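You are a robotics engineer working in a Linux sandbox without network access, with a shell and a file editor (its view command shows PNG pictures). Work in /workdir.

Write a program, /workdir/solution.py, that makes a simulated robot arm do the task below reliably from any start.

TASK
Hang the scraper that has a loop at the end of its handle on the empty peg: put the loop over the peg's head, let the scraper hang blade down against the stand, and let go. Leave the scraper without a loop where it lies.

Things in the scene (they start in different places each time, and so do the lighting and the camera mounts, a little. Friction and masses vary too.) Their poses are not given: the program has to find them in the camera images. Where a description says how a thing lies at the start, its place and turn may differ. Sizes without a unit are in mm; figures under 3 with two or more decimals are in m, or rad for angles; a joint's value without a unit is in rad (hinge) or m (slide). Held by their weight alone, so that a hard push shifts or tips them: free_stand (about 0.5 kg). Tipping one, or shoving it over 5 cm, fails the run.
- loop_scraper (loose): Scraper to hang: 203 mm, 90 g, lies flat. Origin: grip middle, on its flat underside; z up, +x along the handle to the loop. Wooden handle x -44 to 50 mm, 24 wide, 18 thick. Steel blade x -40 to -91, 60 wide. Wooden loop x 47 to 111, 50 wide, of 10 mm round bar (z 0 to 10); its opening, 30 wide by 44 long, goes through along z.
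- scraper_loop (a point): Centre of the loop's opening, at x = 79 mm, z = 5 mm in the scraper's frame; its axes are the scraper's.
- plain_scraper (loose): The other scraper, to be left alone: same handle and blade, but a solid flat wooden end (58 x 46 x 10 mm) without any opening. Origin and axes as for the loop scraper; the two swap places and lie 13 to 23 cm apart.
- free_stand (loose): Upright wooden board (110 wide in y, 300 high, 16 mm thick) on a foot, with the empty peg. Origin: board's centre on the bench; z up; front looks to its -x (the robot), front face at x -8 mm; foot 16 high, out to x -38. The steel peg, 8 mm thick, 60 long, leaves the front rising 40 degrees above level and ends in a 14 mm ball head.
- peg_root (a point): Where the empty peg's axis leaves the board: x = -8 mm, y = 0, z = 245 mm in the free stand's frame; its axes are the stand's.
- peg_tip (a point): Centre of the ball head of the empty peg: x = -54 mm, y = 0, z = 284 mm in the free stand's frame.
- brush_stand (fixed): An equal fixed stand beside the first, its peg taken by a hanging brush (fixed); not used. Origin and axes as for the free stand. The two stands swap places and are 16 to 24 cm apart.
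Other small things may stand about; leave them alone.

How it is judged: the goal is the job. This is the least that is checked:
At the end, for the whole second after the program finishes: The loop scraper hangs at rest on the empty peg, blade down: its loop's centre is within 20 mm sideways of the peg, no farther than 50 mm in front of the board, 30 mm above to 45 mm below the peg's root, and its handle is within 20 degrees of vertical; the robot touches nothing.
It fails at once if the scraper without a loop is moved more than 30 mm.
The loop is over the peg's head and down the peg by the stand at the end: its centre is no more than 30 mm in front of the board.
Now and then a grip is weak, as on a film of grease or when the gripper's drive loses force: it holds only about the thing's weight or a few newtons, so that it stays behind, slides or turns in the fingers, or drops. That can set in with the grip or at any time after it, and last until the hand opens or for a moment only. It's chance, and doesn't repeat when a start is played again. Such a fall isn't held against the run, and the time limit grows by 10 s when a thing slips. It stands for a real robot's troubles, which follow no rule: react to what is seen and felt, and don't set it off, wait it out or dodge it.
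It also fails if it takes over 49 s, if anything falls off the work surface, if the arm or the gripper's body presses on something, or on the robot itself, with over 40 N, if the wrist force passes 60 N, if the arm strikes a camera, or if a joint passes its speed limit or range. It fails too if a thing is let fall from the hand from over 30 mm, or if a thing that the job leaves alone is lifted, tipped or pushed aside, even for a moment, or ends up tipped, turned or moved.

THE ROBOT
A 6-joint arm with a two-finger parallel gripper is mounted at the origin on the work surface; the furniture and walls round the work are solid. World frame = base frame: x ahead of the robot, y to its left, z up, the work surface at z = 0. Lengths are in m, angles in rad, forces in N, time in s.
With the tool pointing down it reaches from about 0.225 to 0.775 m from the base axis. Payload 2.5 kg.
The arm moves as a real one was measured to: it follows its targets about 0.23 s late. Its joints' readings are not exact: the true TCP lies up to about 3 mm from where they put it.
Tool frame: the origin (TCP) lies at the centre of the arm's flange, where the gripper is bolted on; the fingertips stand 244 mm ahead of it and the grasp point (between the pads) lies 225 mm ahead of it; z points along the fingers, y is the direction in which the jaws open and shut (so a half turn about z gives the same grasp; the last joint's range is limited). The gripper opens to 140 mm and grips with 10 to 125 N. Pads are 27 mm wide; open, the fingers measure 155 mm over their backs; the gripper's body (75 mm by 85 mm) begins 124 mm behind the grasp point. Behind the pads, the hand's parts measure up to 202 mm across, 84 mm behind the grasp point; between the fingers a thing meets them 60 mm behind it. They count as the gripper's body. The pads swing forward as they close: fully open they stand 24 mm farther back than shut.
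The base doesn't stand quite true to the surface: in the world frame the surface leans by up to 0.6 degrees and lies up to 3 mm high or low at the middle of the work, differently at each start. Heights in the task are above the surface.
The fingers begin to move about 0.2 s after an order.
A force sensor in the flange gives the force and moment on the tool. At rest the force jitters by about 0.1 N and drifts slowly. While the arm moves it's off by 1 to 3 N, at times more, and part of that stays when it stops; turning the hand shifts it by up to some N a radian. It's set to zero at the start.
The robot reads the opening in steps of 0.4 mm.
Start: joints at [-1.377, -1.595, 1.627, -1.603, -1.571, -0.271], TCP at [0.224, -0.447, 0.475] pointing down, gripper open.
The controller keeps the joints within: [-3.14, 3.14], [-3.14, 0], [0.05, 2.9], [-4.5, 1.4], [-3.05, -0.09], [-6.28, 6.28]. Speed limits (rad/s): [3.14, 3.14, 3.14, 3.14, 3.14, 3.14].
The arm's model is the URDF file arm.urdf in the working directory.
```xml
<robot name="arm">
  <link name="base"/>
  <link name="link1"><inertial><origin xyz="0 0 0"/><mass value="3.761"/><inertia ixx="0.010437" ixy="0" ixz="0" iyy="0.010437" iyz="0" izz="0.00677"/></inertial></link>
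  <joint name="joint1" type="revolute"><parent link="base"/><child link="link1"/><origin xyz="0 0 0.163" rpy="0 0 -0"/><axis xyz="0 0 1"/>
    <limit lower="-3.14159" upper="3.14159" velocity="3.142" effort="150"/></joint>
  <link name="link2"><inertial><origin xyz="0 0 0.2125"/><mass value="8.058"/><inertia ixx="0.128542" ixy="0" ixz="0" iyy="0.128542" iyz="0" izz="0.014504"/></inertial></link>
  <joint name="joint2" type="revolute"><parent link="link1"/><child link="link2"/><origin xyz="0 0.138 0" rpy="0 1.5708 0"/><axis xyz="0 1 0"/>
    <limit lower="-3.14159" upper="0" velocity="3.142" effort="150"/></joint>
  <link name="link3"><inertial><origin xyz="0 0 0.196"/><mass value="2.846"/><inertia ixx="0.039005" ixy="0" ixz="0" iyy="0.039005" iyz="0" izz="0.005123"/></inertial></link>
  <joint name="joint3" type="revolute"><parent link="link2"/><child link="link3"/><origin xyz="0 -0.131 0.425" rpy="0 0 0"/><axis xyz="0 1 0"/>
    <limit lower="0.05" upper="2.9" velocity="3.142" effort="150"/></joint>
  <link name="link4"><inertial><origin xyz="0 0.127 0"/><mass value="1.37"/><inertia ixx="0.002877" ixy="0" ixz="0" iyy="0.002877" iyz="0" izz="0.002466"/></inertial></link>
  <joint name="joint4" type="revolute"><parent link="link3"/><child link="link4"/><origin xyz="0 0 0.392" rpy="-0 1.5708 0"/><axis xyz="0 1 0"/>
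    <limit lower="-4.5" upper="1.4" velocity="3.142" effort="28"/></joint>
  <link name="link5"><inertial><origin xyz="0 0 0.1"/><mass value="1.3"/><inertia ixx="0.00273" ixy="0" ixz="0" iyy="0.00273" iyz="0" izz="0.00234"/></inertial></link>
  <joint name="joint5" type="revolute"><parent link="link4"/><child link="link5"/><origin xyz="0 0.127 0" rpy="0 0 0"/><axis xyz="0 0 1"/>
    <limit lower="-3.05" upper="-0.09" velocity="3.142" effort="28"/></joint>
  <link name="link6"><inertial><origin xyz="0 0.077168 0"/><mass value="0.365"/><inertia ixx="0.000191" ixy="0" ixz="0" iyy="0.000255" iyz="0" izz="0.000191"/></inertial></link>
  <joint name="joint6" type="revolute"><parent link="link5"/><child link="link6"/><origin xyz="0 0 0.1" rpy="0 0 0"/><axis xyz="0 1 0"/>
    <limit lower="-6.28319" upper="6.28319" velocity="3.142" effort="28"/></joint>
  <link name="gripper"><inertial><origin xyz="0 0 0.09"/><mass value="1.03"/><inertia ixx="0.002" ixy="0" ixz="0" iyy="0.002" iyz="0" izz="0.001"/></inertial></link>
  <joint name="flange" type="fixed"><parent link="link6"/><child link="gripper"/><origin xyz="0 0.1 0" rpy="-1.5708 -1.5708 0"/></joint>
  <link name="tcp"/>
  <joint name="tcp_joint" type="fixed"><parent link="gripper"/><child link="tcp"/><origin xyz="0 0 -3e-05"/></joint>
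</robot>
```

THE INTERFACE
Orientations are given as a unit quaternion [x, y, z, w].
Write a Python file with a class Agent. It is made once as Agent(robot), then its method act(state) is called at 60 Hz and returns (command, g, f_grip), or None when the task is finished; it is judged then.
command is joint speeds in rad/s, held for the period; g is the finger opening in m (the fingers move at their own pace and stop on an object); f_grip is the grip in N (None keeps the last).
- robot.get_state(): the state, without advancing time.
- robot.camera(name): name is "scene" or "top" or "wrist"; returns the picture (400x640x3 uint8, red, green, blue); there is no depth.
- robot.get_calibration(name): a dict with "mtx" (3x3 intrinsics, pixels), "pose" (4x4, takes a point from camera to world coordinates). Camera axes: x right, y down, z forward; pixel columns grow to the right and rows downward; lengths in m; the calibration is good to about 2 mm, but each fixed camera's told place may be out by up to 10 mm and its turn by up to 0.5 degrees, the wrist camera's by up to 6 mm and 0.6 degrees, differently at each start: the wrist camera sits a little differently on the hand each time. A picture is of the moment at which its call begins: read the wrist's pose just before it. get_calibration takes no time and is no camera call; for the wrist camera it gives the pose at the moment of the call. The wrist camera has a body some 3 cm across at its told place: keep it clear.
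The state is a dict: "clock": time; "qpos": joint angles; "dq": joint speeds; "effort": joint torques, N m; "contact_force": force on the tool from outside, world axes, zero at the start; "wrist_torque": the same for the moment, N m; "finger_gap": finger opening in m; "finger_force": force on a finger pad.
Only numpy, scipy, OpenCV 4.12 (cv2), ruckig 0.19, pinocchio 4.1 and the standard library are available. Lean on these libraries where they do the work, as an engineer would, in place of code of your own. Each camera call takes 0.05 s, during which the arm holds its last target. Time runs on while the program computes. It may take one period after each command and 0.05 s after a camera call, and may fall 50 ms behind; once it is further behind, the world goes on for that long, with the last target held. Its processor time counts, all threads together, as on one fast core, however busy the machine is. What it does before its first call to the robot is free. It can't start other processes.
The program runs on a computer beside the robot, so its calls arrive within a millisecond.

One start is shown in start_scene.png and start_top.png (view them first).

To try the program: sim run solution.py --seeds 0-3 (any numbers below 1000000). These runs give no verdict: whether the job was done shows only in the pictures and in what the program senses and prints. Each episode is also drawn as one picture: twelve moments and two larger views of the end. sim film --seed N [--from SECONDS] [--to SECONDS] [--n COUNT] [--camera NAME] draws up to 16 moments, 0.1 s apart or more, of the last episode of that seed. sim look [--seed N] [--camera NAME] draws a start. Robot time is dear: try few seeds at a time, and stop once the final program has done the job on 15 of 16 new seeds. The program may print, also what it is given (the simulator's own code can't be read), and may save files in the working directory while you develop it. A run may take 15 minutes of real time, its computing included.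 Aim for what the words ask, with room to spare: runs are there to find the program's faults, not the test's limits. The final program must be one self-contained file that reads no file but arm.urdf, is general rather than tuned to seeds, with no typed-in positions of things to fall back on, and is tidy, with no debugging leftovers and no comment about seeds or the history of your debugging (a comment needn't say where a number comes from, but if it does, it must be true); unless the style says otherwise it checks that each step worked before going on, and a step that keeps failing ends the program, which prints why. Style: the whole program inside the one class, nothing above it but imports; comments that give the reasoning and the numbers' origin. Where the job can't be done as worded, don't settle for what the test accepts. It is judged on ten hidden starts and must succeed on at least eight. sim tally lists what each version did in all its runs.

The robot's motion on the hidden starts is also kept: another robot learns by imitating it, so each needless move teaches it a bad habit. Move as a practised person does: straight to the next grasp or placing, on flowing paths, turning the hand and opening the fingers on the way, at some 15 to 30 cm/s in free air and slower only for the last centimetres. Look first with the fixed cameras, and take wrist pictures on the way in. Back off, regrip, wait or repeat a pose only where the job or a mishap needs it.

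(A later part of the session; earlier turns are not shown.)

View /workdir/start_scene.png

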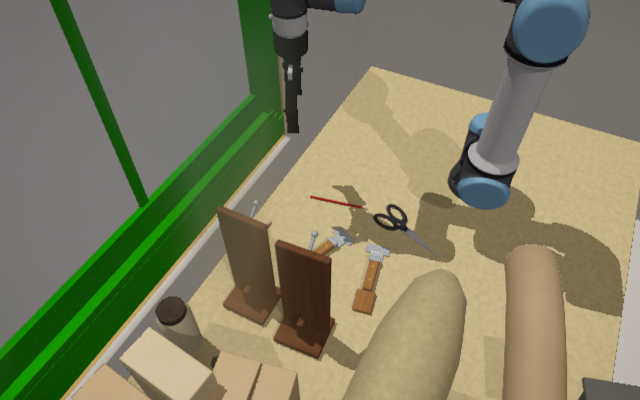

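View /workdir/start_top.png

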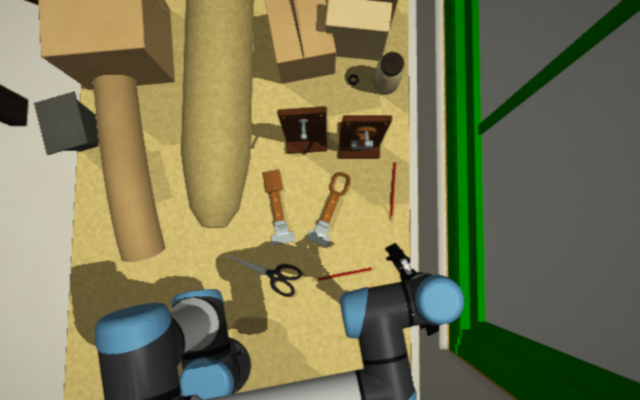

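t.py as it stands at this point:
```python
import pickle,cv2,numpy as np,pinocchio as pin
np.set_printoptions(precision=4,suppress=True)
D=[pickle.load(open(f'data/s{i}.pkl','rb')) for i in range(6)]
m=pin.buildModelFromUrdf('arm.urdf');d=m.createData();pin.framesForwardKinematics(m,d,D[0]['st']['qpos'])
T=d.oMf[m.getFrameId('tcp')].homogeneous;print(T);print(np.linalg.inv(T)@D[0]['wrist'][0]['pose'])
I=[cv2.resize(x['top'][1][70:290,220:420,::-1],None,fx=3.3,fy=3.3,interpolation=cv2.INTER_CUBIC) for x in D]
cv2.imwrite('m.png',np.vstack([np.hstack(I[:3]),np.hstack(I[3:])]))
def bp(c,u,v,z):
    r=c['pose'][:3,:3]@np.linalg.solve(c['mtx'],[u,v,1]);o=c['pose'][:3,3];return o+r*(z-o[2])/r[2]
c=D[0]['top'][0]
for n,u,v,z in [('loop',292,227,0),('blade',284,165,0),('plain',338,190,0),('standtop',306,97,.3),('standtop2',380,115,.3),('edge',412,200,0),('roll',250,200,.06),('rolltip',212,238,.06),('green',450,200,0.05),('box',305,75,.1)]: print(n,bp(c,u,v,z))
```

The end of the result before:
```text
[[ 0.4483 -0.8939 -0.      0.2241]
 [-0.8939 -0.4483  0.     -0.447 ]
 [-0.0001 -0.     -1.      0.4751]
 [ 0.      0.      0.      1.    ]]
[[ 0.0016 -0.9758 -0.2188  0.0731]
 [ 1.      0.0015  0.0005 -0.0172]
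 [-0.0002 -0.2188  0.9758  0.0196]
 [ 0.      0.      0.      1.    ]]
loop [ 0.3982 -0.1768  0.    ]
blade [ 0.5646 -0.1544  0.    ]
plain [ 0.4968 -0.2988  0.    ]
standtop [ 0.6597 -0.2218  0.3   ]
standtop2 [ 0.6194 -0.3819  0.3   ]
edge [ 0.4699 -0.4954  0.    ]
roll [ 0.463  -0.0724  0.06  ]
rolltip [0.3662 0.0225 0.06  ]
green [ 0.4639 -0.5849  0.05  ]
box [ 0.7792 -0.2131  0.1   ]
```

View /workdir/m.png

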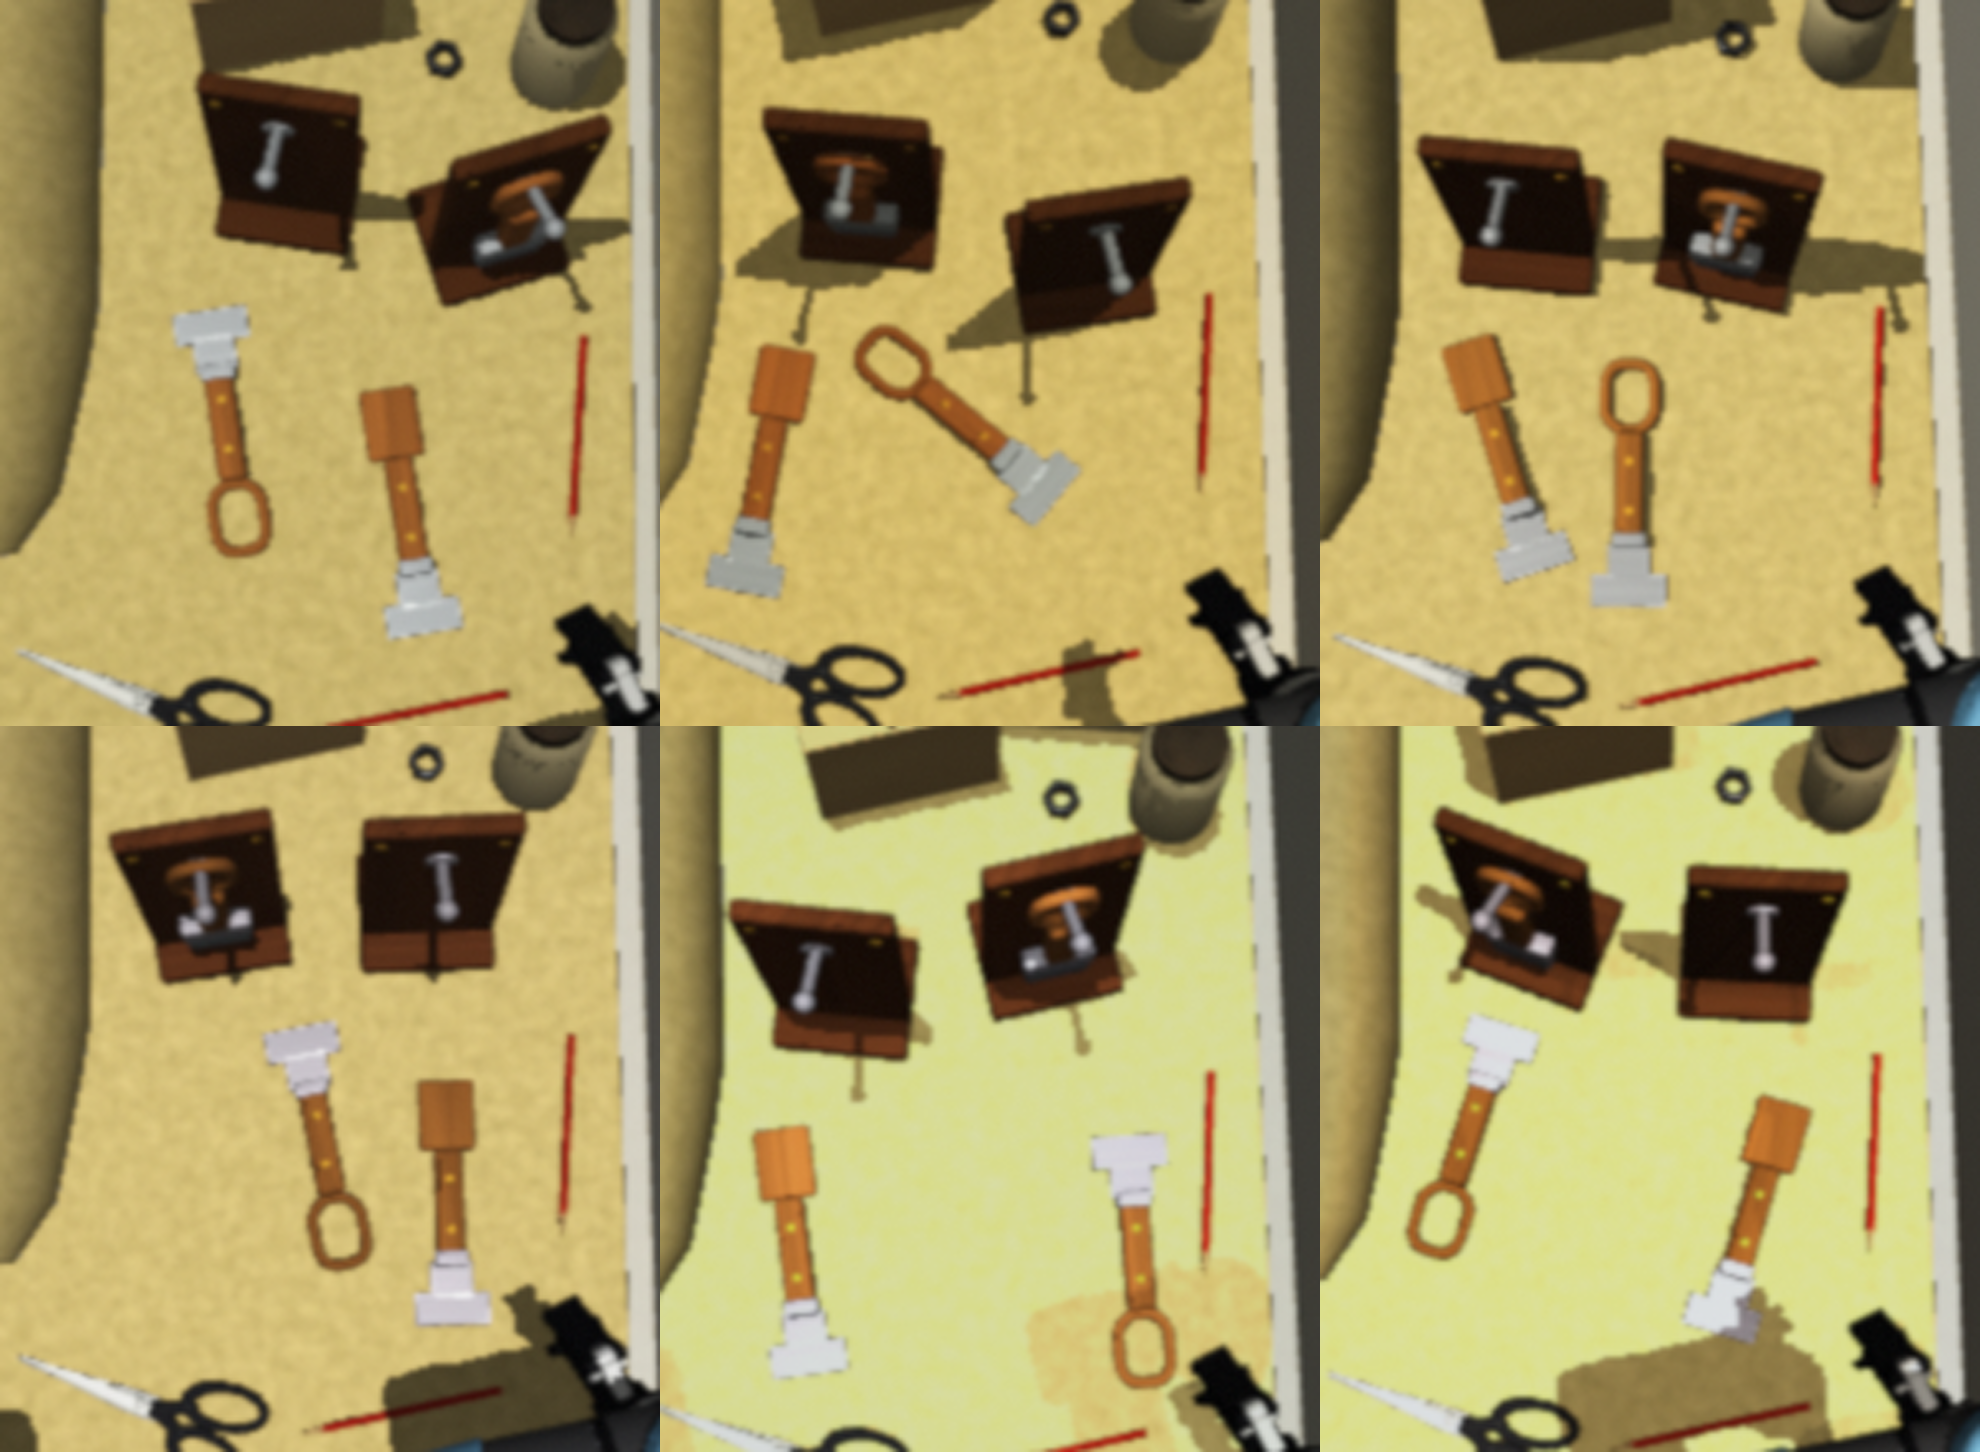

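```bash
cd /workdir; for s in $(seq 6 35); do f=$(sim look --seed $s --camera top | cut -d' ' -f2); cp $f data/top$s.png; done; python3 -c "
import cv2,numpy as np,pickle
I=[cv2.resize(cv2.imread(f'data/top{i}.png')[70:300,215:435],None,fx=1.5,fy=1.5) for i in range(6,36)]
for i,a in enumerate(I): cv2.putText(a,str(i+6),(5,20),0,.7,(255,0,0),2)
cv2.imwrite('m.png',np.vstack([np.hstack(I[i:i+6]) for i in range(0,30,6)]))
D=[pickle.load(open(f'data/s{i}.pkl','rb')) for i in range(6)]
I=[d['wrist'][1][:,:,::-1] for d in D]
cv2.imwrite('m2.png',np.vstack([np.hstack(I[i:i+3]) for i in (0,3)]))
"
```

View /workdir/m.png

View /workdir/m2.png

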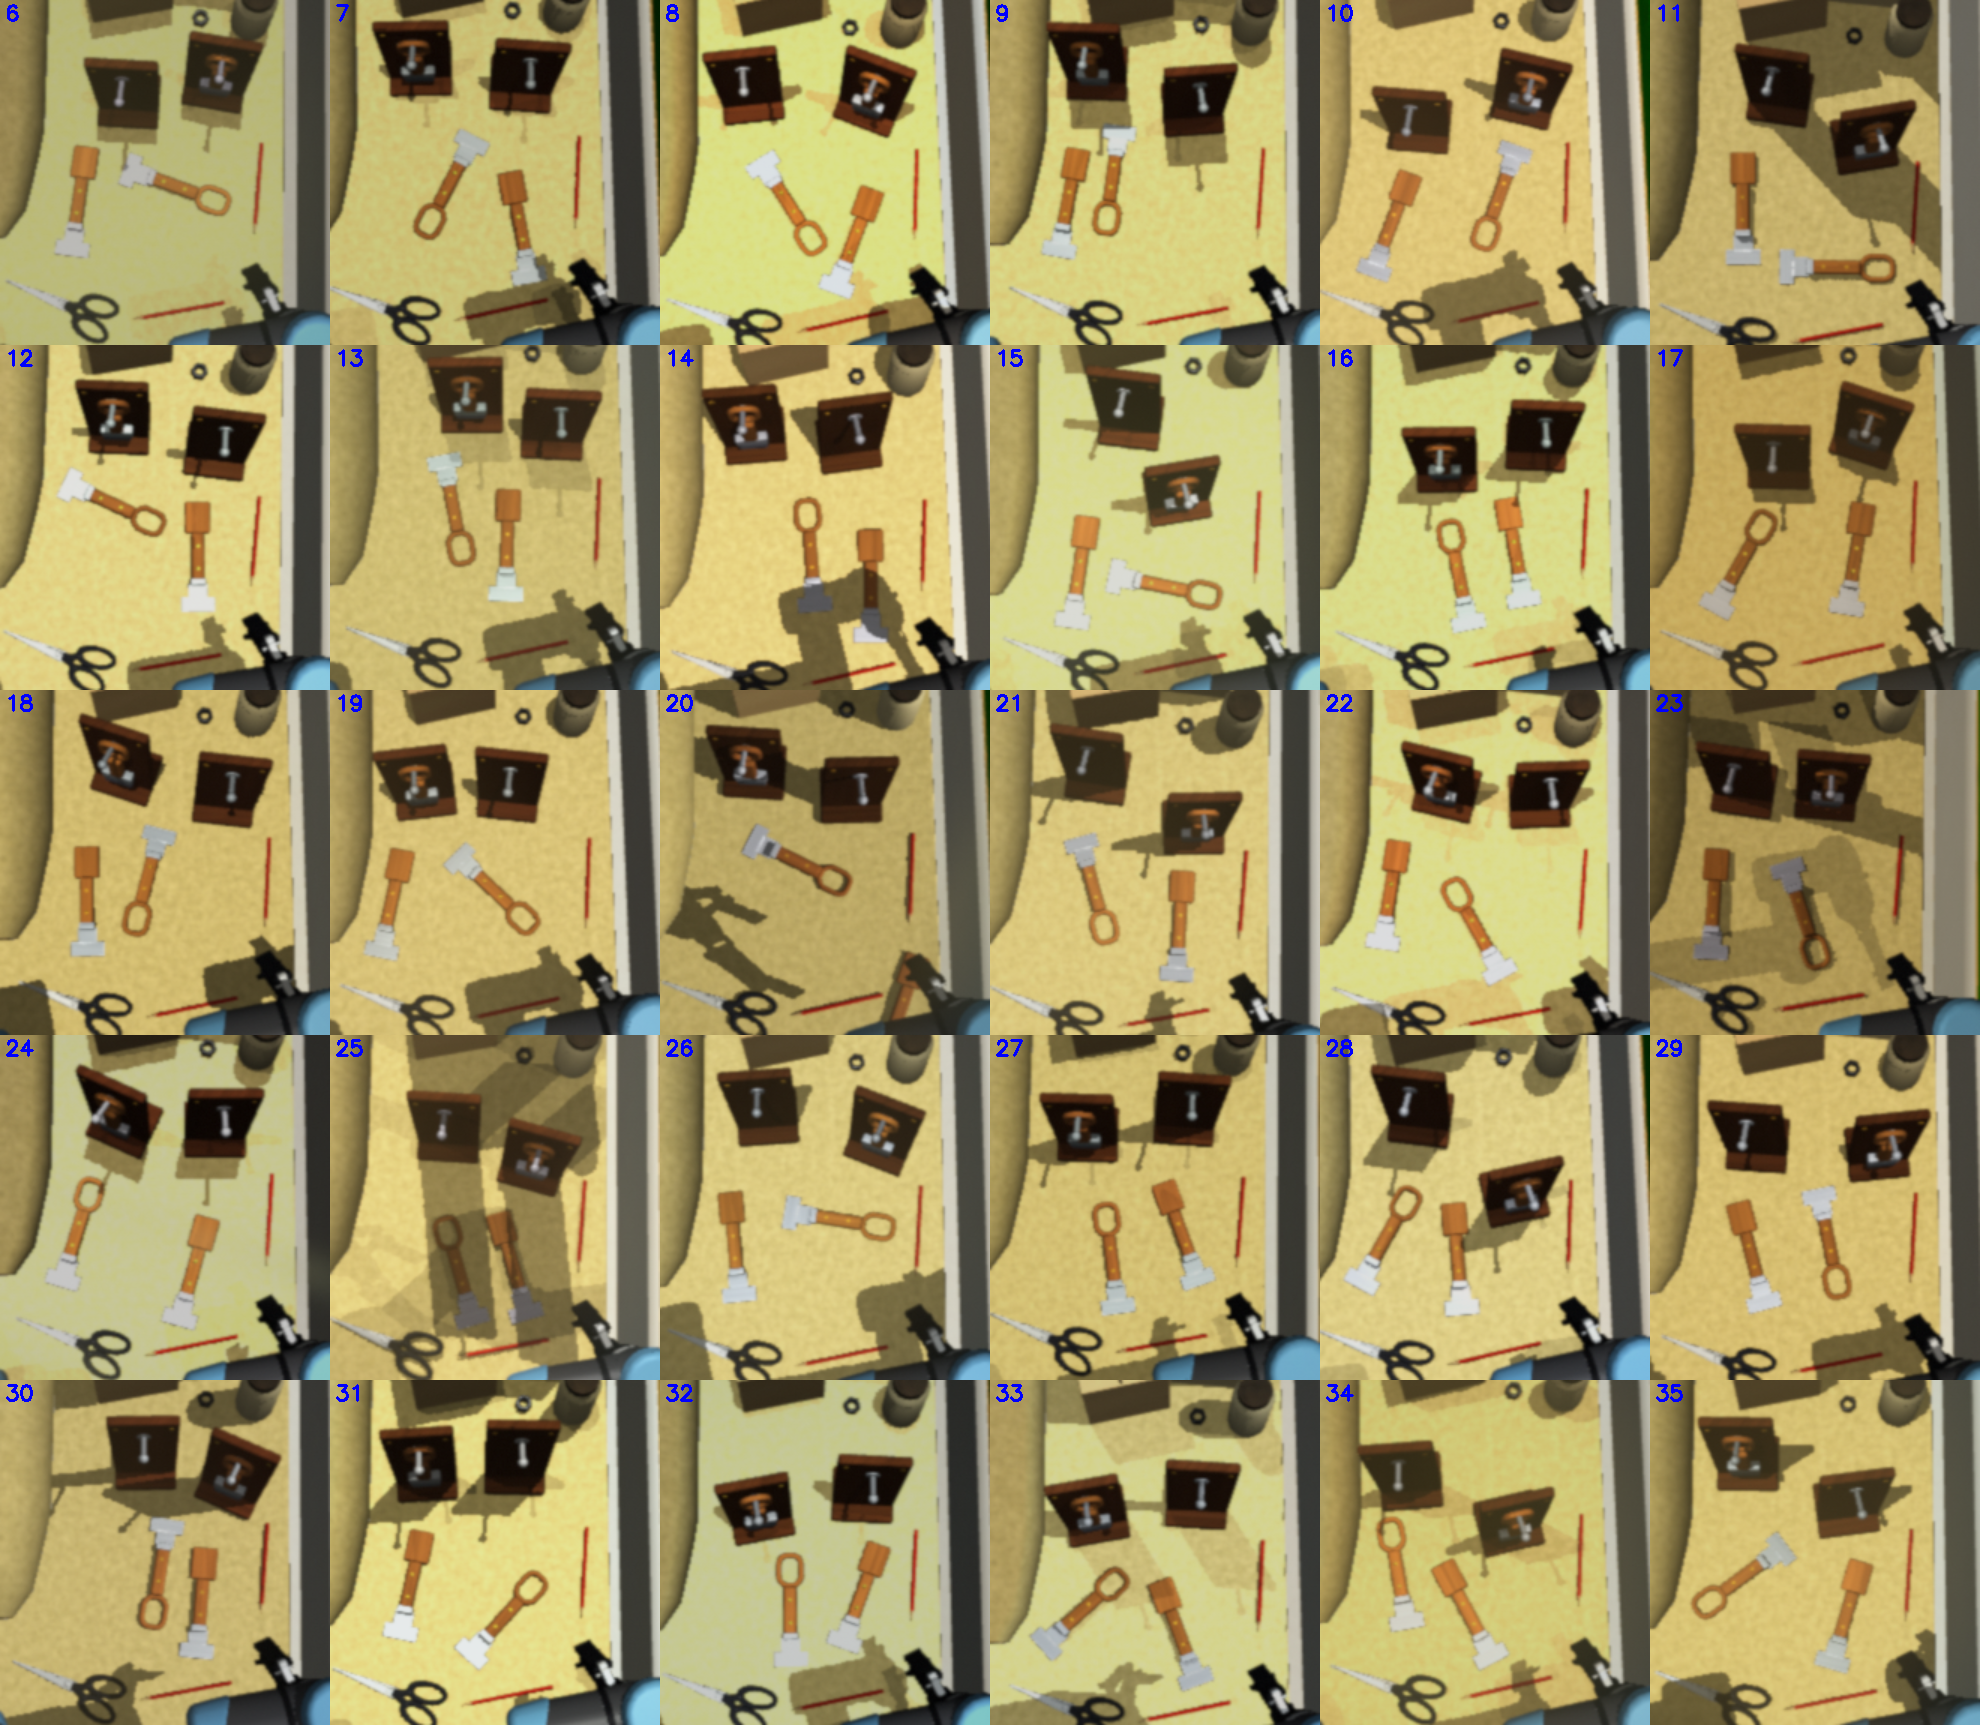

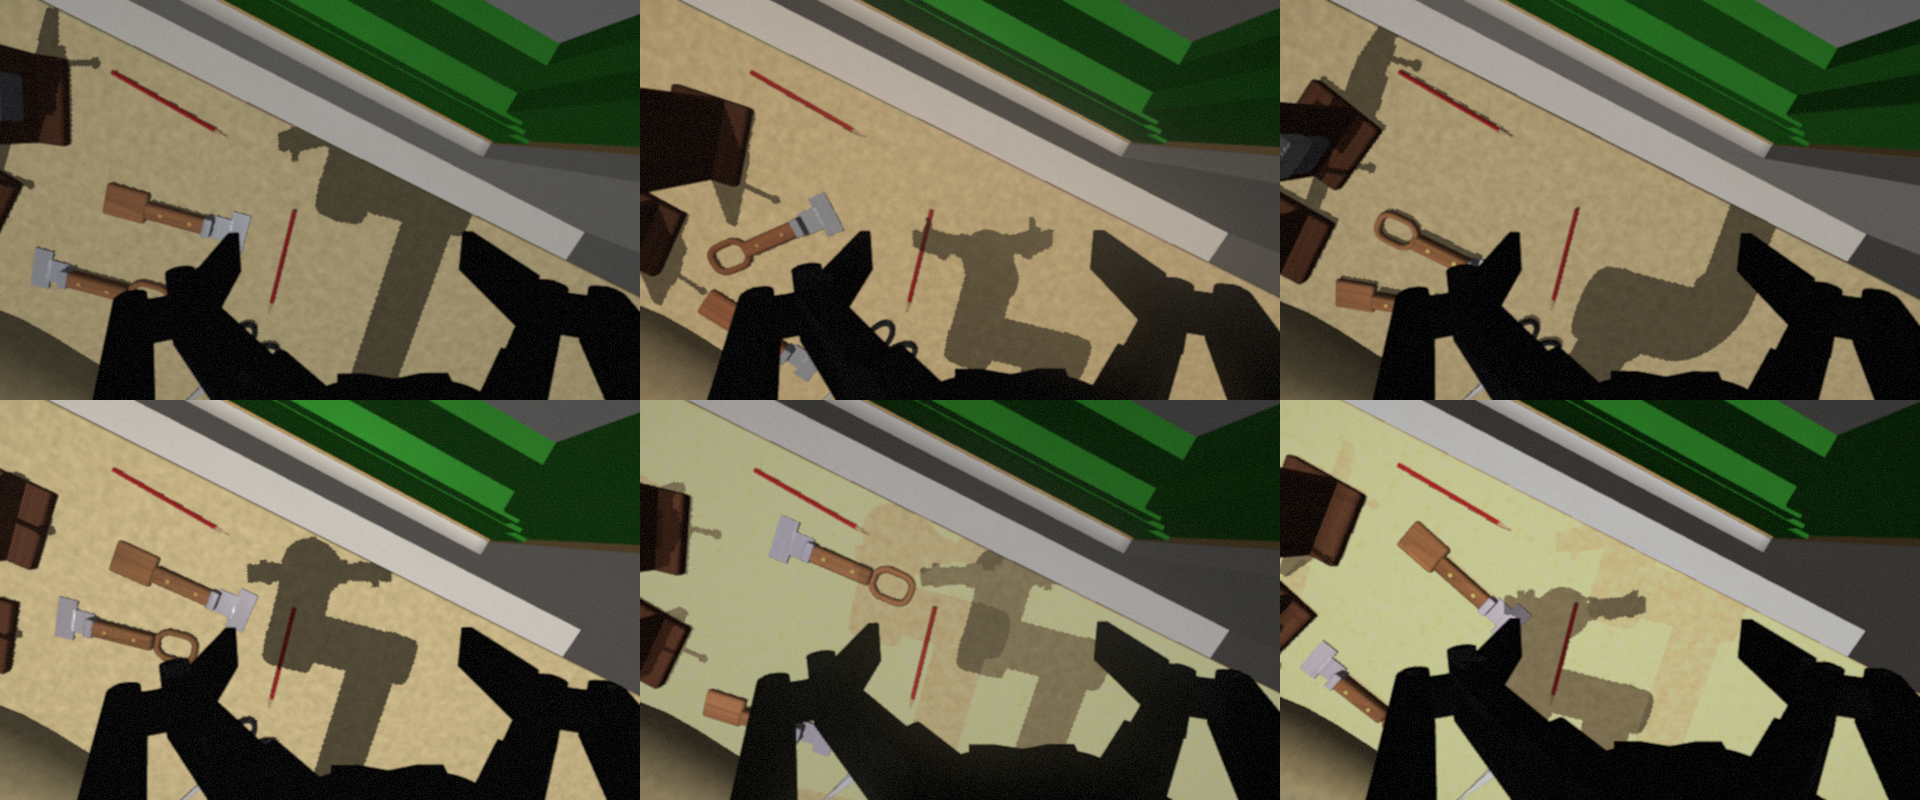

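```bash
cd /workdir; cat > det.py <<'E'
import numpy as np, cv2
class V:
    @staticmethod
    def frame(x,y,z,yaw=0.,pitch=0.):
        c,s,cp,sp=np.cos(yaw),np.sin(yaw),np.cos(pitch),np.sin(pitch)
        return np.array([[c*cp,-s,c*sp,x],[s*cp,c,s*sp,y],[-sp,0,cp,z],[0,0,0,1.]])
    @staticmethod
    def project(view,P):
        c=(P-view['pose'][:3,3])@view['pose'][:3,:3]
        return (c[...,:2]/np.maximum(c[...,2:],1e-3)*np.diag(view['mtx'])[:2]+view['mtx'][:2,2])
    @staticmethod
    def sample(img,uv):
        return cv2.remap(img,uv.astype(np.float32),None,cv2.INTER_LINEAR,borderMode=cv2.BORDER_REPLICATE)
    @staticmethod
    def grid(xs,ys,zs):
        return np.stack(np.meshgrid(xs,ys,zs,indexing='ij'),-1).reshape(-1,3)/1000.
    @staticmethod
    def oval(r,n=24):
        a=(np.arange(n)+.5)*2*np.pi/n
        return np.c_[.079+.007*np.sign(np.cos(a))+r*np.cos(a),r*np.sin(a),np.full(n,.005)]
    def view(s,img,cal):
        f=cv2.GaussianBlur(img,(3,3),0.7).astype(np.float32)
        r,g,b=cv2.split(f)
        return dict(cal,rgb=f,red=(r-g)/(r+g+20),blue=(b-g)/(b+g+20),b=b,g=g,r=r)
    def onplane(s,view,uv,z):
        ray=np.c_[uv,np.ones(len(uv))]@np.linalg.inv(view['mtx']).T@view['pose'][:3,:3].T
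        o=view['pose'][:3,3]
        return o+ray*((z-o[2])/np.minimum(ray[:,2:],-1e-3))
    def mean(s,view,img,org,yaw,pts):
        return s.sample(img,s.project(view,org[:,None]+pts@s.frame(0,0,0,yaw)[:3,:3].T)).mean(1)
    def find_scraper(s,view):
        wood=np.clip((view['red']-np.median(view['red'][view['blue']<-.1])-.03)/.1,0,1)
        steel=np.clip((view['blue']+.13)/.08,0,1)*(1-wood)
        G=s.grid(np.arange(100,780,4),np.arange(-700,700,4),[12])
        uv=s.project(view,G).reshape(170,-1,2)
        w=(s.sample(wood,uv)>.6).astype(np.uint8)
        d=cv2.distanceTransform(w,cv2.DIST_L2,3)
        ok=(d>=1.9)&(cv2.dilate(d,np.ones((5,5)))<5.5)
        org=G[ok.ravel()]*[1,1,0]
        best=(-9,)
        for yaw in np.radians(np.arange(-180,180,5)):
            m=lambda i,p:s.mean(view,i,org,yaw,p)
            ring=m(wood,s.oval(.02,12)); 
            sc=(np.minimum(ring-m(wood,s.oval(.006,4)),ring-m(wood,s.oval(.033,8)))*2
              +m(wood,s.grid([-25,0,20,40],[-6,6],[18]))-m(wood,s.grid([-20,30],[-22,22],[5]))+m(steel,s.grid([-83,-72],[-18,18],[2])))/4
            i=sc.argmax()
            if sc[i]>best[0]: best=(sc[i],np.r_[org[i],yaw])
        return best+(len(org),)
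    def find_stands(s,view):
        b=view['b']
        spot=cv2.GaussianBlur(b,(0,0),1.5)/(cv2.medianBlur(b.astype(np.uint8),17)+20.)
        v,u=np.nonzero((spot>1.1)&(view['blue']>-.12)&(cv2.blur(view['red'],(41,41))>.03))
        ball=s.onplane(view,np.c_[u,v],.284)
        ball=ball[np.hypot(*ball[:,:2].T)<.85]
        out=[]
        lg=np.log(view['g']+20);lb=np.log(b+20)
        for yaw in np.radians(np.arange(-40,41,4)):
            org=ball-s.frame(0,0,0,yaw)[:3,:3]@[-.054,0,.284]
            m=lambda i,p:s.mean(view,i,org,yaw,s.grid(*p))
            ys=[-48,-24,0,24,48]
            face=([-8],[-42,42],[200,240,265])
            t=np.c_[m(lg,([16],ys,[300]))-m(lg,([2],ys,[300])),
                    4*(m(view['red'],([0],ys,[300]))-m(view['red'],([16],ys,[300]))),
                    m(lb,([-57,-51],[-3,3],[284]))-m(lb,face),
                    m(lg,([-48],ys,[0]))-m(lg,([-32],ys,[16])),
                    m(lg,([0,5],[-63,63],[300]))-m(lg,([0,5],[-50,50],[300]))]
            sc=np.prod(np.clip(t,0,2),1)**.2
            brush=m(view['r'],([-20],[-20,-14,14,20],[110,130,225,240,255]))-m(view['r'],face)
            out.append(np.c_[sc,brush,org,np.full(len(org),yaw)])
        out=np.vstack(out);res=[]
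        for k in range(3):
            if not len(out):break
            a=out[out[:,0].argmax()];res.append(a);out=out[np.hypot(*(out[:,2:4]-a[2:4]).T)>.1]
        return res,len(ball)
if __name__=='__main__':
    import pickle,time
    np.set_printoptions(precision=2,suppress=True,linewidth=200);cv2.setNumThreads(1)
    D=[pickle.load(open(f'data/s{i}.pkl','rb'))['top'] for i in range(6)]
    D+=[(D[3][0],cv2.imread(f'data/top{i}.png')[:,:,::-1].copy()) for i in range(6,36)]
    s=V();I=[]
    for i,(c,im) in enumerate(D):
        t=time.time();v=s.view(im,c);a=s.find_scraper(v);t1=time.time();b,n=s.find_stands(v)
        b2=sorted(b[:2],key=lambda x:x[1])
        print(i,'%.2f'%a[0],a[1],a[2],b2[0],b2[1],b[2][:1] if len(b)>2 else '',n,'%.2f %.2f'%(t1-t,time.time()-t1))
        o=cv2.resize(im[:,:,::-1],None,fx=1.5,fy=1.5)
        def dr(p,P,col):
            T=s.frame(*p)
            for u in s.project(v,P@T[:3,:3].T+T[:3,3]): cv2.circle(o,tuple(int(x) for x in u*1.5+.75),1,col,-1)
        dr(a[1],np.r_[s.oval(.02),s.grid([-91,0],[-30,30],[0])],(255,0,0))
        for k,col in zip(b2,[(0,255,0),(0,0,255)]): dr(k[2:],np.r_[s.grid([-8,8],[-55,55],[300]),s.grid([-54],[0],[284]),s.grid([-38],[-55,55],[16])],col)
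        I.append(o[105:450,322:652])
    cv2.imwrite('m.png',np.vstack([np.hstack(I[i:i+6]) for i in range(0,36,6)]))
E
python3 det.py
```

View /workdir/m.png

```text
0 0.96 [ 0.48 -0.16  0.   -2.97] 873 [ 1.04  1.86  0.66 -0.22  0.   -0.21] [ 1.11 42.38  0.62 -0.38  0.    0.28] [0.28] 1237 0.17 0.14
1 0.94 [ 0.43 -0.25  0.    0.87] 742 [ 1.12 12.48  0.55 -0.34  0.    0.14] [ 1.14 38.44  0.6  -0.17  0.   -0.14] [0.2] 1682 0.12 0.17
2 0.95 [ 0.4  -0.24  0.    0.  ] 800 [ 1.16 13.01  0.61 -0.17  0.   -0.14] [ 1.16 58.05  0.59 -0.33  0.   -0.28] [0.23] 1130 0.14 0.11
3 0.90 [ 0.46 -0.26  0.   -2.97] 833 [ 1.05  5.92  0.63 -0.34  0.    0.  ] [ 1.09 61.03  0.63 -0.18  0.    0.14] [0.18] 1036 0.13 0.10
4 0.90 [ 0.39 -0.39  0.   -3.14] 1484 [ 1.06 22.43  0.59 -0.16  0.   -0.14] [ 1.12 52.51  0.62 -0.32  0.    0.21] [0.] 340 0.22 0.05
5 0.95 [ 0.48 -0.12  0.    2.79] 1812 [ 1.23  2.24  0.6  -0.35  0.   -0.07] [ 1.27 61.94  0.63 -0.18  0.   -0.42] [0.41] 428 0.27 0.05
6 0.94 [ 0.46 -0.29  0.   -1.92] 1247 [ 0.86  7.48  0.6  -0.22  0.   -0.07] [ 0.77 35.83  0.64 -0.37  0.   -0.14] [0.] 295 0.21 0.05
7 0.92 [ 0.47 -0.2   0.    2.62] 831 [ 1.2   0.54  0.63 -0.34  0.   -0.07] [ 1.16 33.    0.66 -0.16  0.    0.  ] [0.29] 497 0.16 0.07
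8 0.95 [ 0.44 -0.21  0.   -2.62] 1948 [ 1.16  5.3   0.62 -0.16  0.    0.07] [ 1.28 75.07  0.6  -0.36  0.   -0.42] [0.4] 590 0.30 0.07
9 0.95 [ 0.48 -0.2   0.    2.97] 926 [ 1.18 11.86  0.59 -0.35  0.    0.07] [ 0.97 34.15  0.66 -0.18  0.   -0.07] [0.31] 482 0.16 0.07
10 0.95 [ 0.45 -0.31  0.    2.79] 589 [ 0.89 14.2   0.56 -0.17  0.   -0.14] [ 1.03 52.41  0.61 -0.36  0.   -0.21] [0.22] 1720 0.11 0.18
11 0.96 [ 0.32 -0.31  0.   -1.57] 913 [ 0.92  7.91  0.62 -0.22  0.   -0.14] [ 1.08 49.16  0.53 -0.37  0.    0.14] [0.23] 1310 0.16 0.14
12 0.93 [ 0.52 -0.18  0.   -2.01] 815 [ 1.11  3.1   0.59 -0.37  0.   -0.14] [ 1.14 61.31  0.64 -0.2   0.   -0.07] [0.29] 543 0.13 0.06
13 0.94 [ 0.51 -0.2   0.   -2.97] 651 [ 0.9   4.94  0.62 -0.38  0.   -0.07] [ 0.74 40.44  0.67 -0.24  0.    0.  ] [0.24] 683 0.10 0.07
14 0.95 [ 0.41 -0.26  0.    0.09] 880 [ 1.06  5.    0.61 -0.33  0.    0.07] [ 1.04 66.91  0.63 -0.15  0.    0.  ] [0.47] 1334 0.13 0.11
15 0.95 [ 0.37 -0.29  0.   -1.83] 627 [ 0.79  1.87  0.65 -0.23  0.   -0.14] [ 0.94 55.2   0.52 -0.32  0.    0.14] [0.29] 339 0.10 0.05
16 0.96 [ 0.38 -0.23  0.    0.17] 867 [ 1.13  6.2   0.61 -0.37  0.   -0.07] [ 1.2  45.29  0.57 -0.21  0.    0.  ] [0.39] 390 0.13 0.05
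17 0.84 [ 0.4  -0.14  0.   -0.52] 252 [ 0.81  4.3   0.57 -0.22  0.   -0.07] [ 0.84 18.93  0.62 -0.37  0.   -0.35] [0.21] 1610 0.06 0.16
18 0.96 [ 0.46 -0.25  0.    2.88] 872 [ 1.07  4.61  0.59 -0.38  0.   -0.14] [ 1.08 62.42  0.64 -0.21  0.   -0.35] [0.39] 1066 0.14 0.10
19 0.95 [ 0.44 -0.27  0.   -2.36] 710 [ 1.07  0.24  0.6  -0.31  0.   -0.14] [ 0.94 52.38  0.61 -0.15  0.    0.07] [0.18] 864 0.12 0.10
20 0.96 [ 0.49 -0.22  0.   -2.01] 784 [ 1.03 13.35  0.59 -0.33  0.    0.  ] [ 1.09 57.98  0.64 -0.16  0.   -0.07] [0.29] 967 0.13 0.10
21 0.96 [ 0.45 -0.17  0.   -2.88] 414 [ 0.73  6.27  0.64 -0.18  0.   -0.21] [ 0.89 38.35  0.54 -0.35  0.    0.  ] [0.19] 576 0.08 0.07
22 0.97 [ 0.36 -0.27  0.    0.52] 845 [ 1.2  20.8   0.58 -0.38  0.    0.07] [ 1.23 58.67  0.6  -0.21  0.   -0.28] [0.36] 442 0.14 0.06
23 0.95 [ 0.4  -0.26  0.   -2.88] 789 [ 0.91  9.63  0.61 -0.16  0.   -0.21] [ 1.02 30.56  0.6  -0.31  0.   -0.14] [0.2] 817 0.13 0.09
24 0.93 [ 0.44 -0.12  0.   -0.26] 1306 [ 1.25 15.09  0.61 -0.37  0.    0.  ] [ 1.23 41.78  0.63 -0.2   0.   -0.42] [0.49] 391 0.21 0.05
25 0.72 [ 0.36 -0.22  0.    0.26] 472 [ 0.7   6.09  0.61 -0.2   0.   -0.07] [ 0.61 29.34  0.55 -0.35  0.   -0.28] [0.19] 866 0.09 0.09
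26 0.93 [ 0.46 -0.3   0.   -1.75] 545 [ 0.91  0.14  0.64 -0.18  0.    0.07] [ 0.97 66.4   0.6  -0.37  0.   -0.42] [0.19] 508 0.10 0.06
27 0.97 [ 0.39 -0.2   0.    0.09] 824 [ 1.01 -1.04  0.64 -0.34  0.   -0.07] [ 1.16 45.89  0.61 -0.17  0.   -0.07] [0.24] 881 0.13 0.10
28 0.92 [ 0.43 -0.1   0.   -0.52] 782 [ 1.02  6.53  0.64 -0.17  0.   -0.14] [ 1.07 47.94  0.5  -0.33  0.    0.28] [0.29] 719 0.13 0.09
29 0.92 [ 0.43 -0.3   0.   -2.97] 777 [ 1.19 18.8   0.59 -0.18  0.   -0.07] [ 1.22 69.05  0.57 -0.39  0.    0.07] [0.24] 1839 0.13 0.20
30 0.94 [ 0.46 -0.27  0.    2.97] 711 [ 0.92  0.44  0.64 -0.25  0.    0.  ] [ 1.02 30.72  0.6  -0.4   0.   -0.42] [0.23] 1067 0.12 0.11
31 0.92 [ 0.36 -0.28  0.   -0.79] 827 [ 0.97 -0.38  0.63 -0.32  0.    0.  ] [ 1.07 27.14  0.62 -0.17  0.    0.  ] [0.34] 469 0.14 0.06
32 0.96 [ 0.38 -0.22  0.    0.  ] 1393 [ 1.17  8.82  0.58 -0.35  0.   -0.07] [ 1.17 62.7   0.55 -0.17  0.    0.14]  344 0.20 0.05
33 0.93 [ 0.38 -0.14  0.   -0.87] 867 [ 1.14  6.95  0.57 -0.35  0.   -0.07] [ 1.1  42.02  0.54 -0.17  0.    0.14] [0.34] 374 0.13 0.05
34 0.95 [ 0.44 -0.12  0.    0.17] 386 [ 0.84  9.75  0.6  -0.15  0.    0.07] [ 0.79 37.35  0.52 -0.32  0.    0.21] [0.25] 487 0.08 0.06
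35 0.89 [ 0.45 -0.16  0.    2.18] 429 [ 0.79 11.92  0.55 -0.34  0.    0.14] [ 0.8  39.3   0.64 -0.17  0.   -0.07] [0.14] 582 0.08 0.07
```

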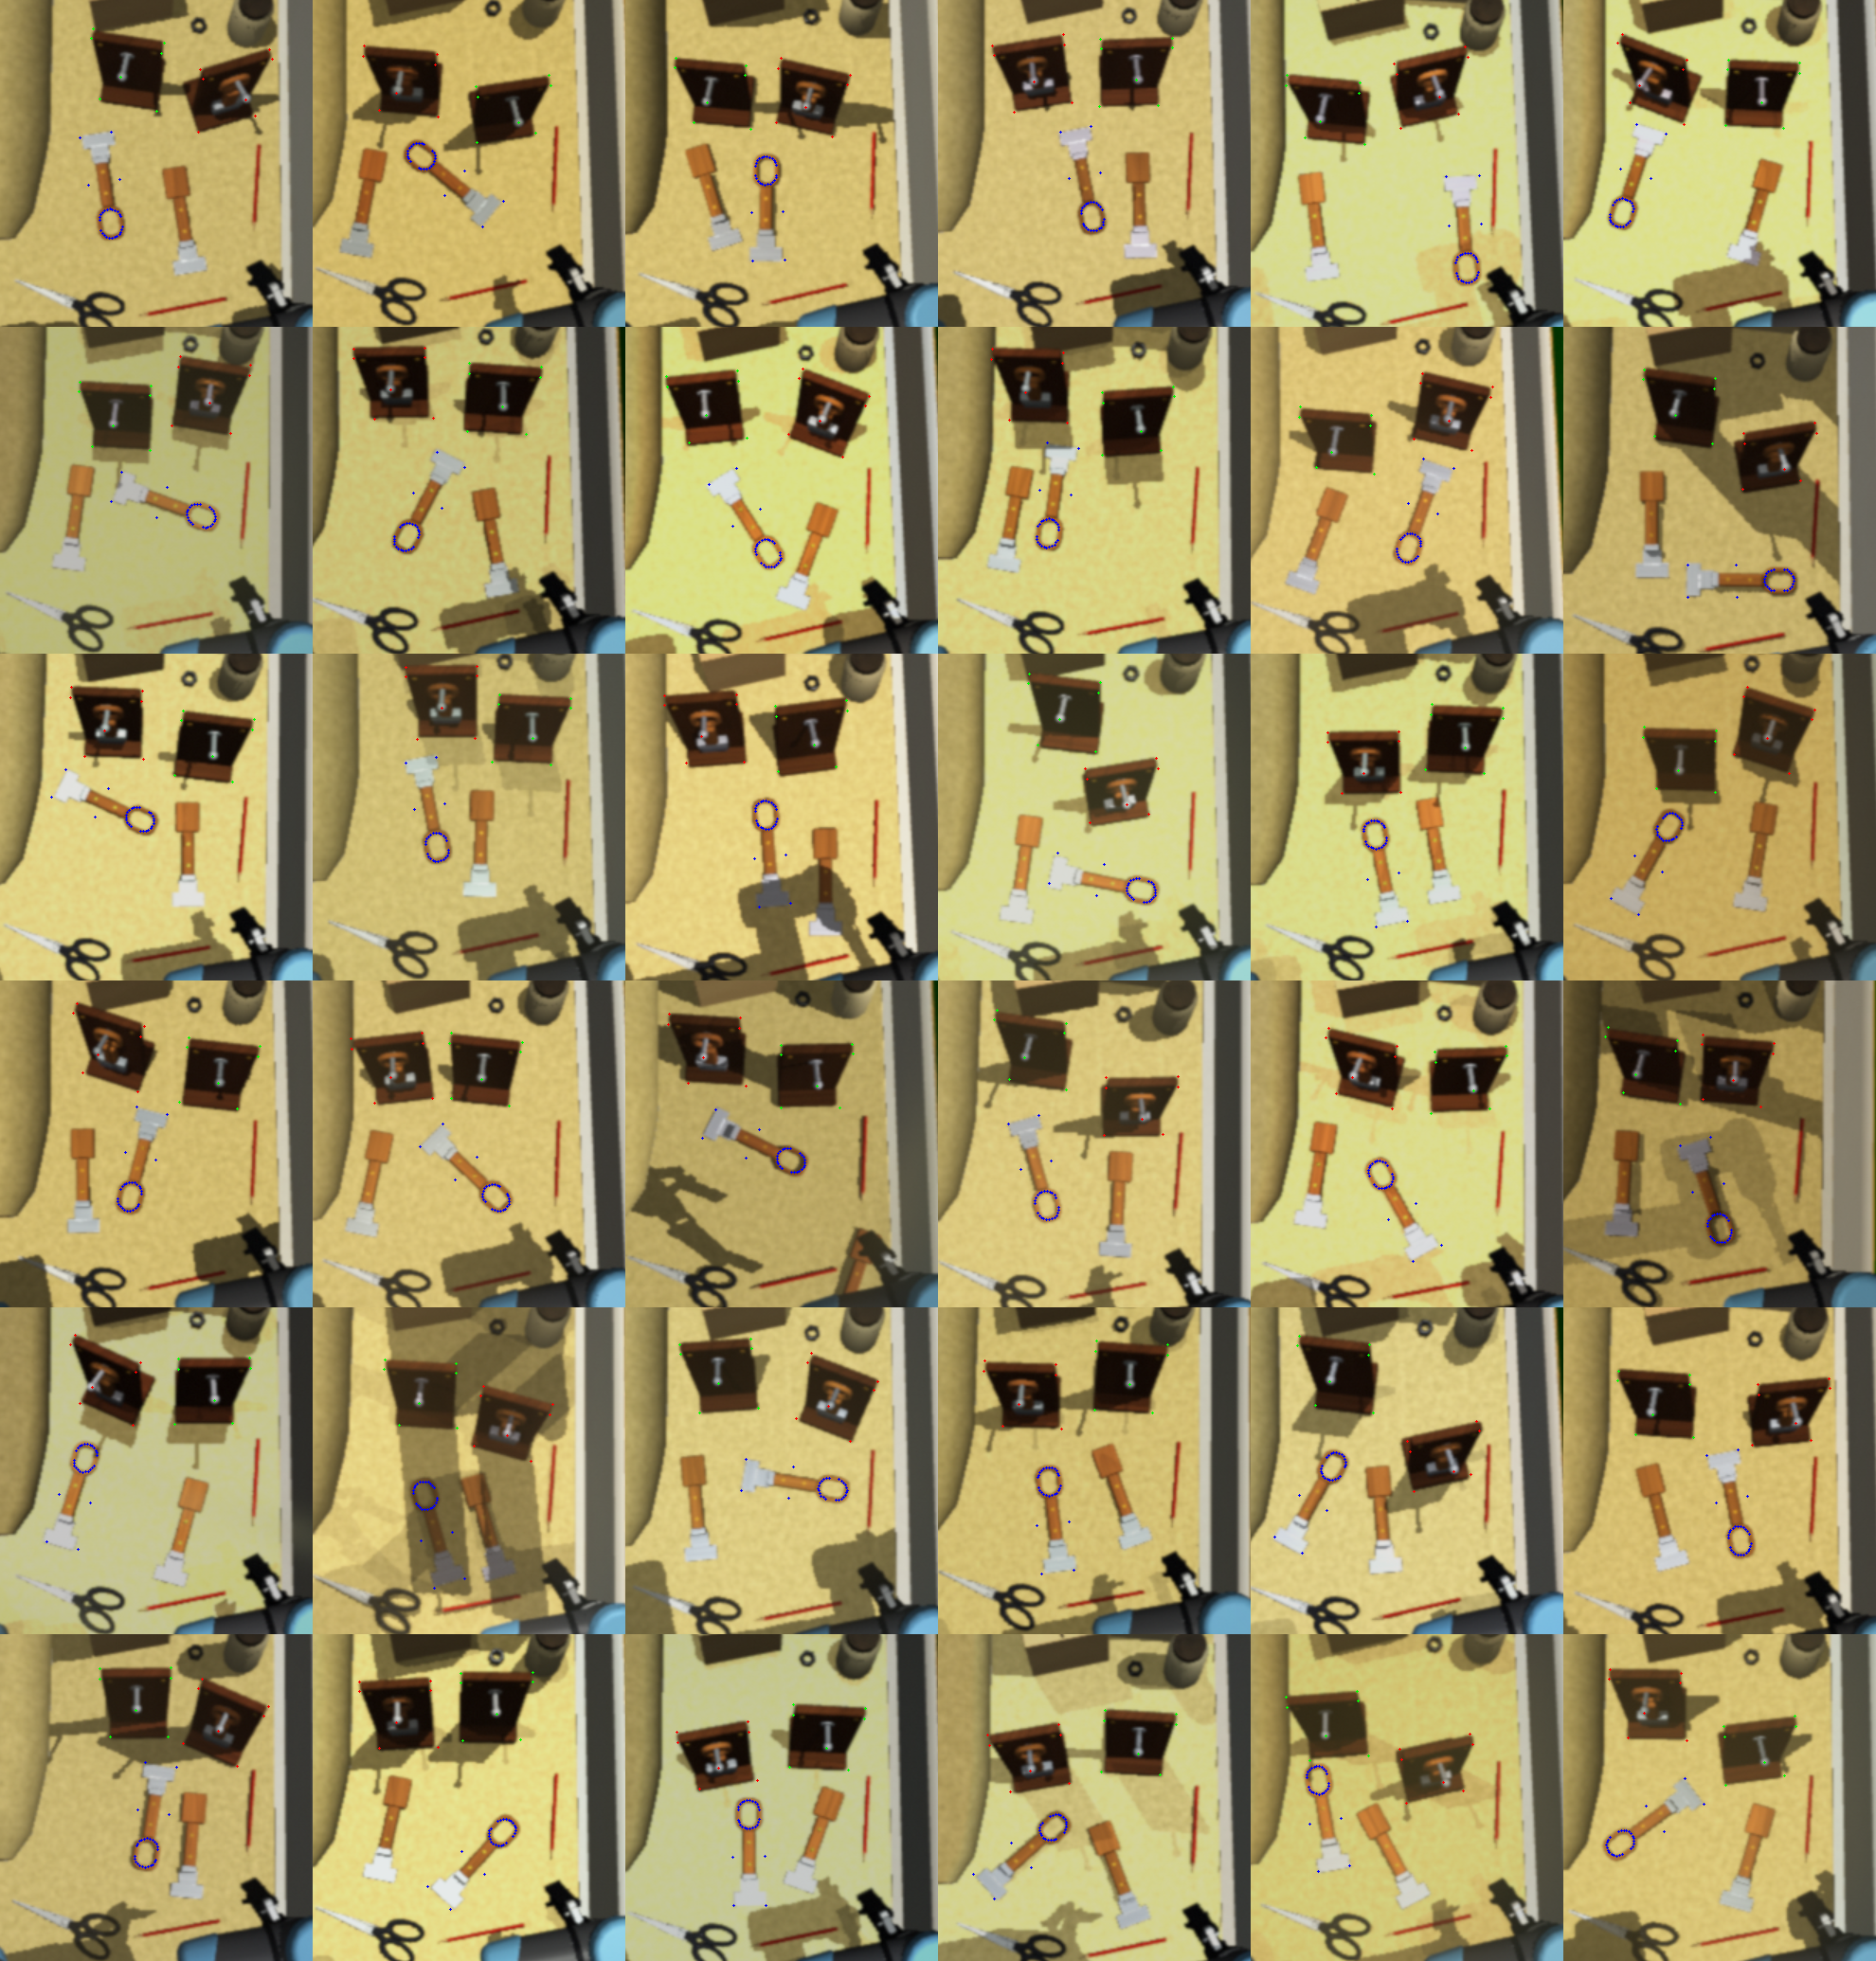

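```bash
cd /workdir; sed '/^if __name__/,$d' det.py | sed 's/^class V:/import pinocchio as pin, pickle\nclass Agent:/' > proto.py; cat >> proto.py <<'E'
    def __init__(s,robot):
        cv2.setNumThreads(1)
        s.robot=robot;s.m=pin.buildModelFromUrdf('arm.urdf');s.d=s.m.createData();s.fid=s.m.getFrameId('tcp')
        s.TH=np.diag([1.,-1,-1,1]);s.TH[2,3]=.225
        s.q=None;s.moves=[];s.t=0;s.g=.14;s.job=s.run();s.log=[];s.pics=[]
    def hand(s,q):
        pin.framesForwardKinematics(s.m,s.d,q);return s.d.oMf[s.fid].homogeneous@s.TH
    def ik(s,h,q):
        T=pin.SE3(s.frame(*h)@s.TH)
        for _ in range(3):
            pin.framesForwardKinematics(s.m,s.d,q)
            e=pin.log6(s.d.oMf[s.fid].actInv(T)).vector
            q=q+np.linalg.solve(pin.computeFrameJacobian(s.m,s.d,q,s.fid),e)
        return q
    def go(s,h,T):
        s.moves.append((s.t,T,np.array(h)-s.goal));s.goal=np.array(h)
    def wait(s,T):
        for _ in range(int(T*60)): yield
    def snap(s,n,tag):
        st=s.robot.get_state();c=s.robot.get_calibration(n);im=s.robot.camera(n);s.pics.append((tag,n,c,im,st));return s.view(im,c)
    def act(s,st):
        s.st=st
        if s.q is None:
            s.q=st['qpos'].copy();H=s.hand(s.q);s.base=np.r_[H[:3,3],np.arctan2(H[1,0],H[0,0]),0];s.goal=s.base.copy()
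        try: next(s.job)
        except StopIteration:
            pickle.dump((s.pics,s.log),open('data/p_%d.pkl'%int(s.pics[0][2]['pose'][0,3]*1e6),'wb'));return None
        s.t+=1/60
        h=s.base.copy()
        for t0,T,d in s.moves:
            u=np.clip((s.t-t0)/T,0,1);h=h+d*u*u*(3-2*u)
        v=np.clip((s.ik(h,s.q)-s.q)*60,-2.8,2.8);s.log.append((st,s.q.copy()));s.q=s.q+v/60
        return v,s.g,60
    def run(s):
        top=s.snap('top','top');s.snap('wrist','start')
        sc=s.find_scraper(top)[1];st=sorted(s.find_stands(top)[0][:2],key=lambda x:x[1])[0][2:]
        print(sc,st)
        if sc[3]>2.04: sc[3]-=2*np.pi
        a=.3 if np.cos(sc[3])<0 else 0
        ax=s.frame(0,0,0,sc[3],a)[:3,2]
        s.g=.056
        s.go(np.r_[sc[:3]+[0,0,.026]+ax*.08,sc[3],a],2.2);yield from s.wait(1.6);s.snap('wrist','way');yield from s.wait(1.1)
        r=s.find_scraper(s.snap('wrist','pre'));print(r)
        n=r[1];n[3]=sc[3]+(n[3]-sc[3]+np.pi)%(2*np.pi)-np.pi;st[:2]+=n[:2]-sc[:2];sc=n
        s.go(np.r_[sc[:3]+[0,0,.028],sc[3],a],.9);yield from s.wait(1.3);s.snap('wrist','down')
        s.g=0;yield from s.wait(.9);s.snap('wrist','shut')
        s.go(s.goal+[.40-s.goal[0],0,.16,0,0],1.2);yield from s.wait(.8);s.snap('wrist','lift')
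        S=s.frame(*st)
        def at(d,lean):
            p=S@np.r_[-.054-d*.766,0,.284+d*.643,1];F=s.frame(*p[:3],st[3],lean-np.pi/2)
            return np.r_[(F@[-.079,0,.023,1])[:3],st[3],lean-np.pi/2+a]
        s.go(at(.07,.55),2.4);yield from s.wait(2.1);s.snap('wrist','car');yield from s.wait(.7);s.snap('wrist','far')
        s.go(at(.035,.55),.6);yield from s.wait(1.);s.snap('wrist','near')
E
sim run proto.py --seeds 1; sim run proto.py --seeds 5;  sim run proto.py --seeds 25; ls -ltr data/p_*
```

```text
seed 1: ran (11.57 s, 0.27 s of it while the program computed)
  peaks (forces smoothed over 0.04 s; joint_speed as a share of its limit): {'wrist_N': 10.1, 'joint_speed': 0.61}
  printed:
    [ 0.432      -0.248       0.          0.87266463] [ 5.49484553e-01 -3.40034963e-01  5.55111512e-17  1.39626340e-01]
    (np.float32(0.47893783), array([ 0.392     , -0.096     ,  0.        , -0.17453293]), 138)
seed 1 drawn, picture: /workdir/pics/film_7_1.png
1 run
seed 5: ran (11.53 s, 0.23 s of it while the program computed)
  peaks (forces smoothed over 0.04 s; joint_speed as a share of its limit): {'wrist_N': 5.94, 'joint_speed': 0.79}
  printed:
    [ 0.484     -0.12       0.         2.7925268] [ 6.03537172e-01 -3.50122009e-01  5.55111512e-17 -6.98131701e-02]
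    (np.float32(0.9428894), array([ 0.484    , -0.116    ,  0.       ,  2.7925268]), 346)
seed 5 drawn, picture: /workdir/pics/film_8_5.png
1 run
seed 25: ran (11.5 s, 0.2 s of it while the program computed)
  peaks (forces smoothed over 0.04 s; joint_speed as a share of its limit): {'wrist_N': 9.7, 'joint_speed': 0.23}
  printed:
    [ 0.356      -0.236       0.          0.26179939] [ 6.00209579e-01 -2.07631020e-01  5.55111512e-17  0.00000000e+00]
    (np.float32(0.89376134), array([ 0.364     , -0.228     ,  0.        ,  0.26179939]), 695)
seed 25 drawn, picture: /workdir/pics/film_9_25.png
1 run
-rw-r--r-- 1 agent agent 7954823 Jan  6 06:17 data/p_300138.pkl
-rw-r--r-- 1 agent agent 7954823 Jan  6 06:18 data/p_266872.pkl
-rw-r--r-- 1 agent agent 7954823 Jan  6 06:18 data/p_282264.pkl
```

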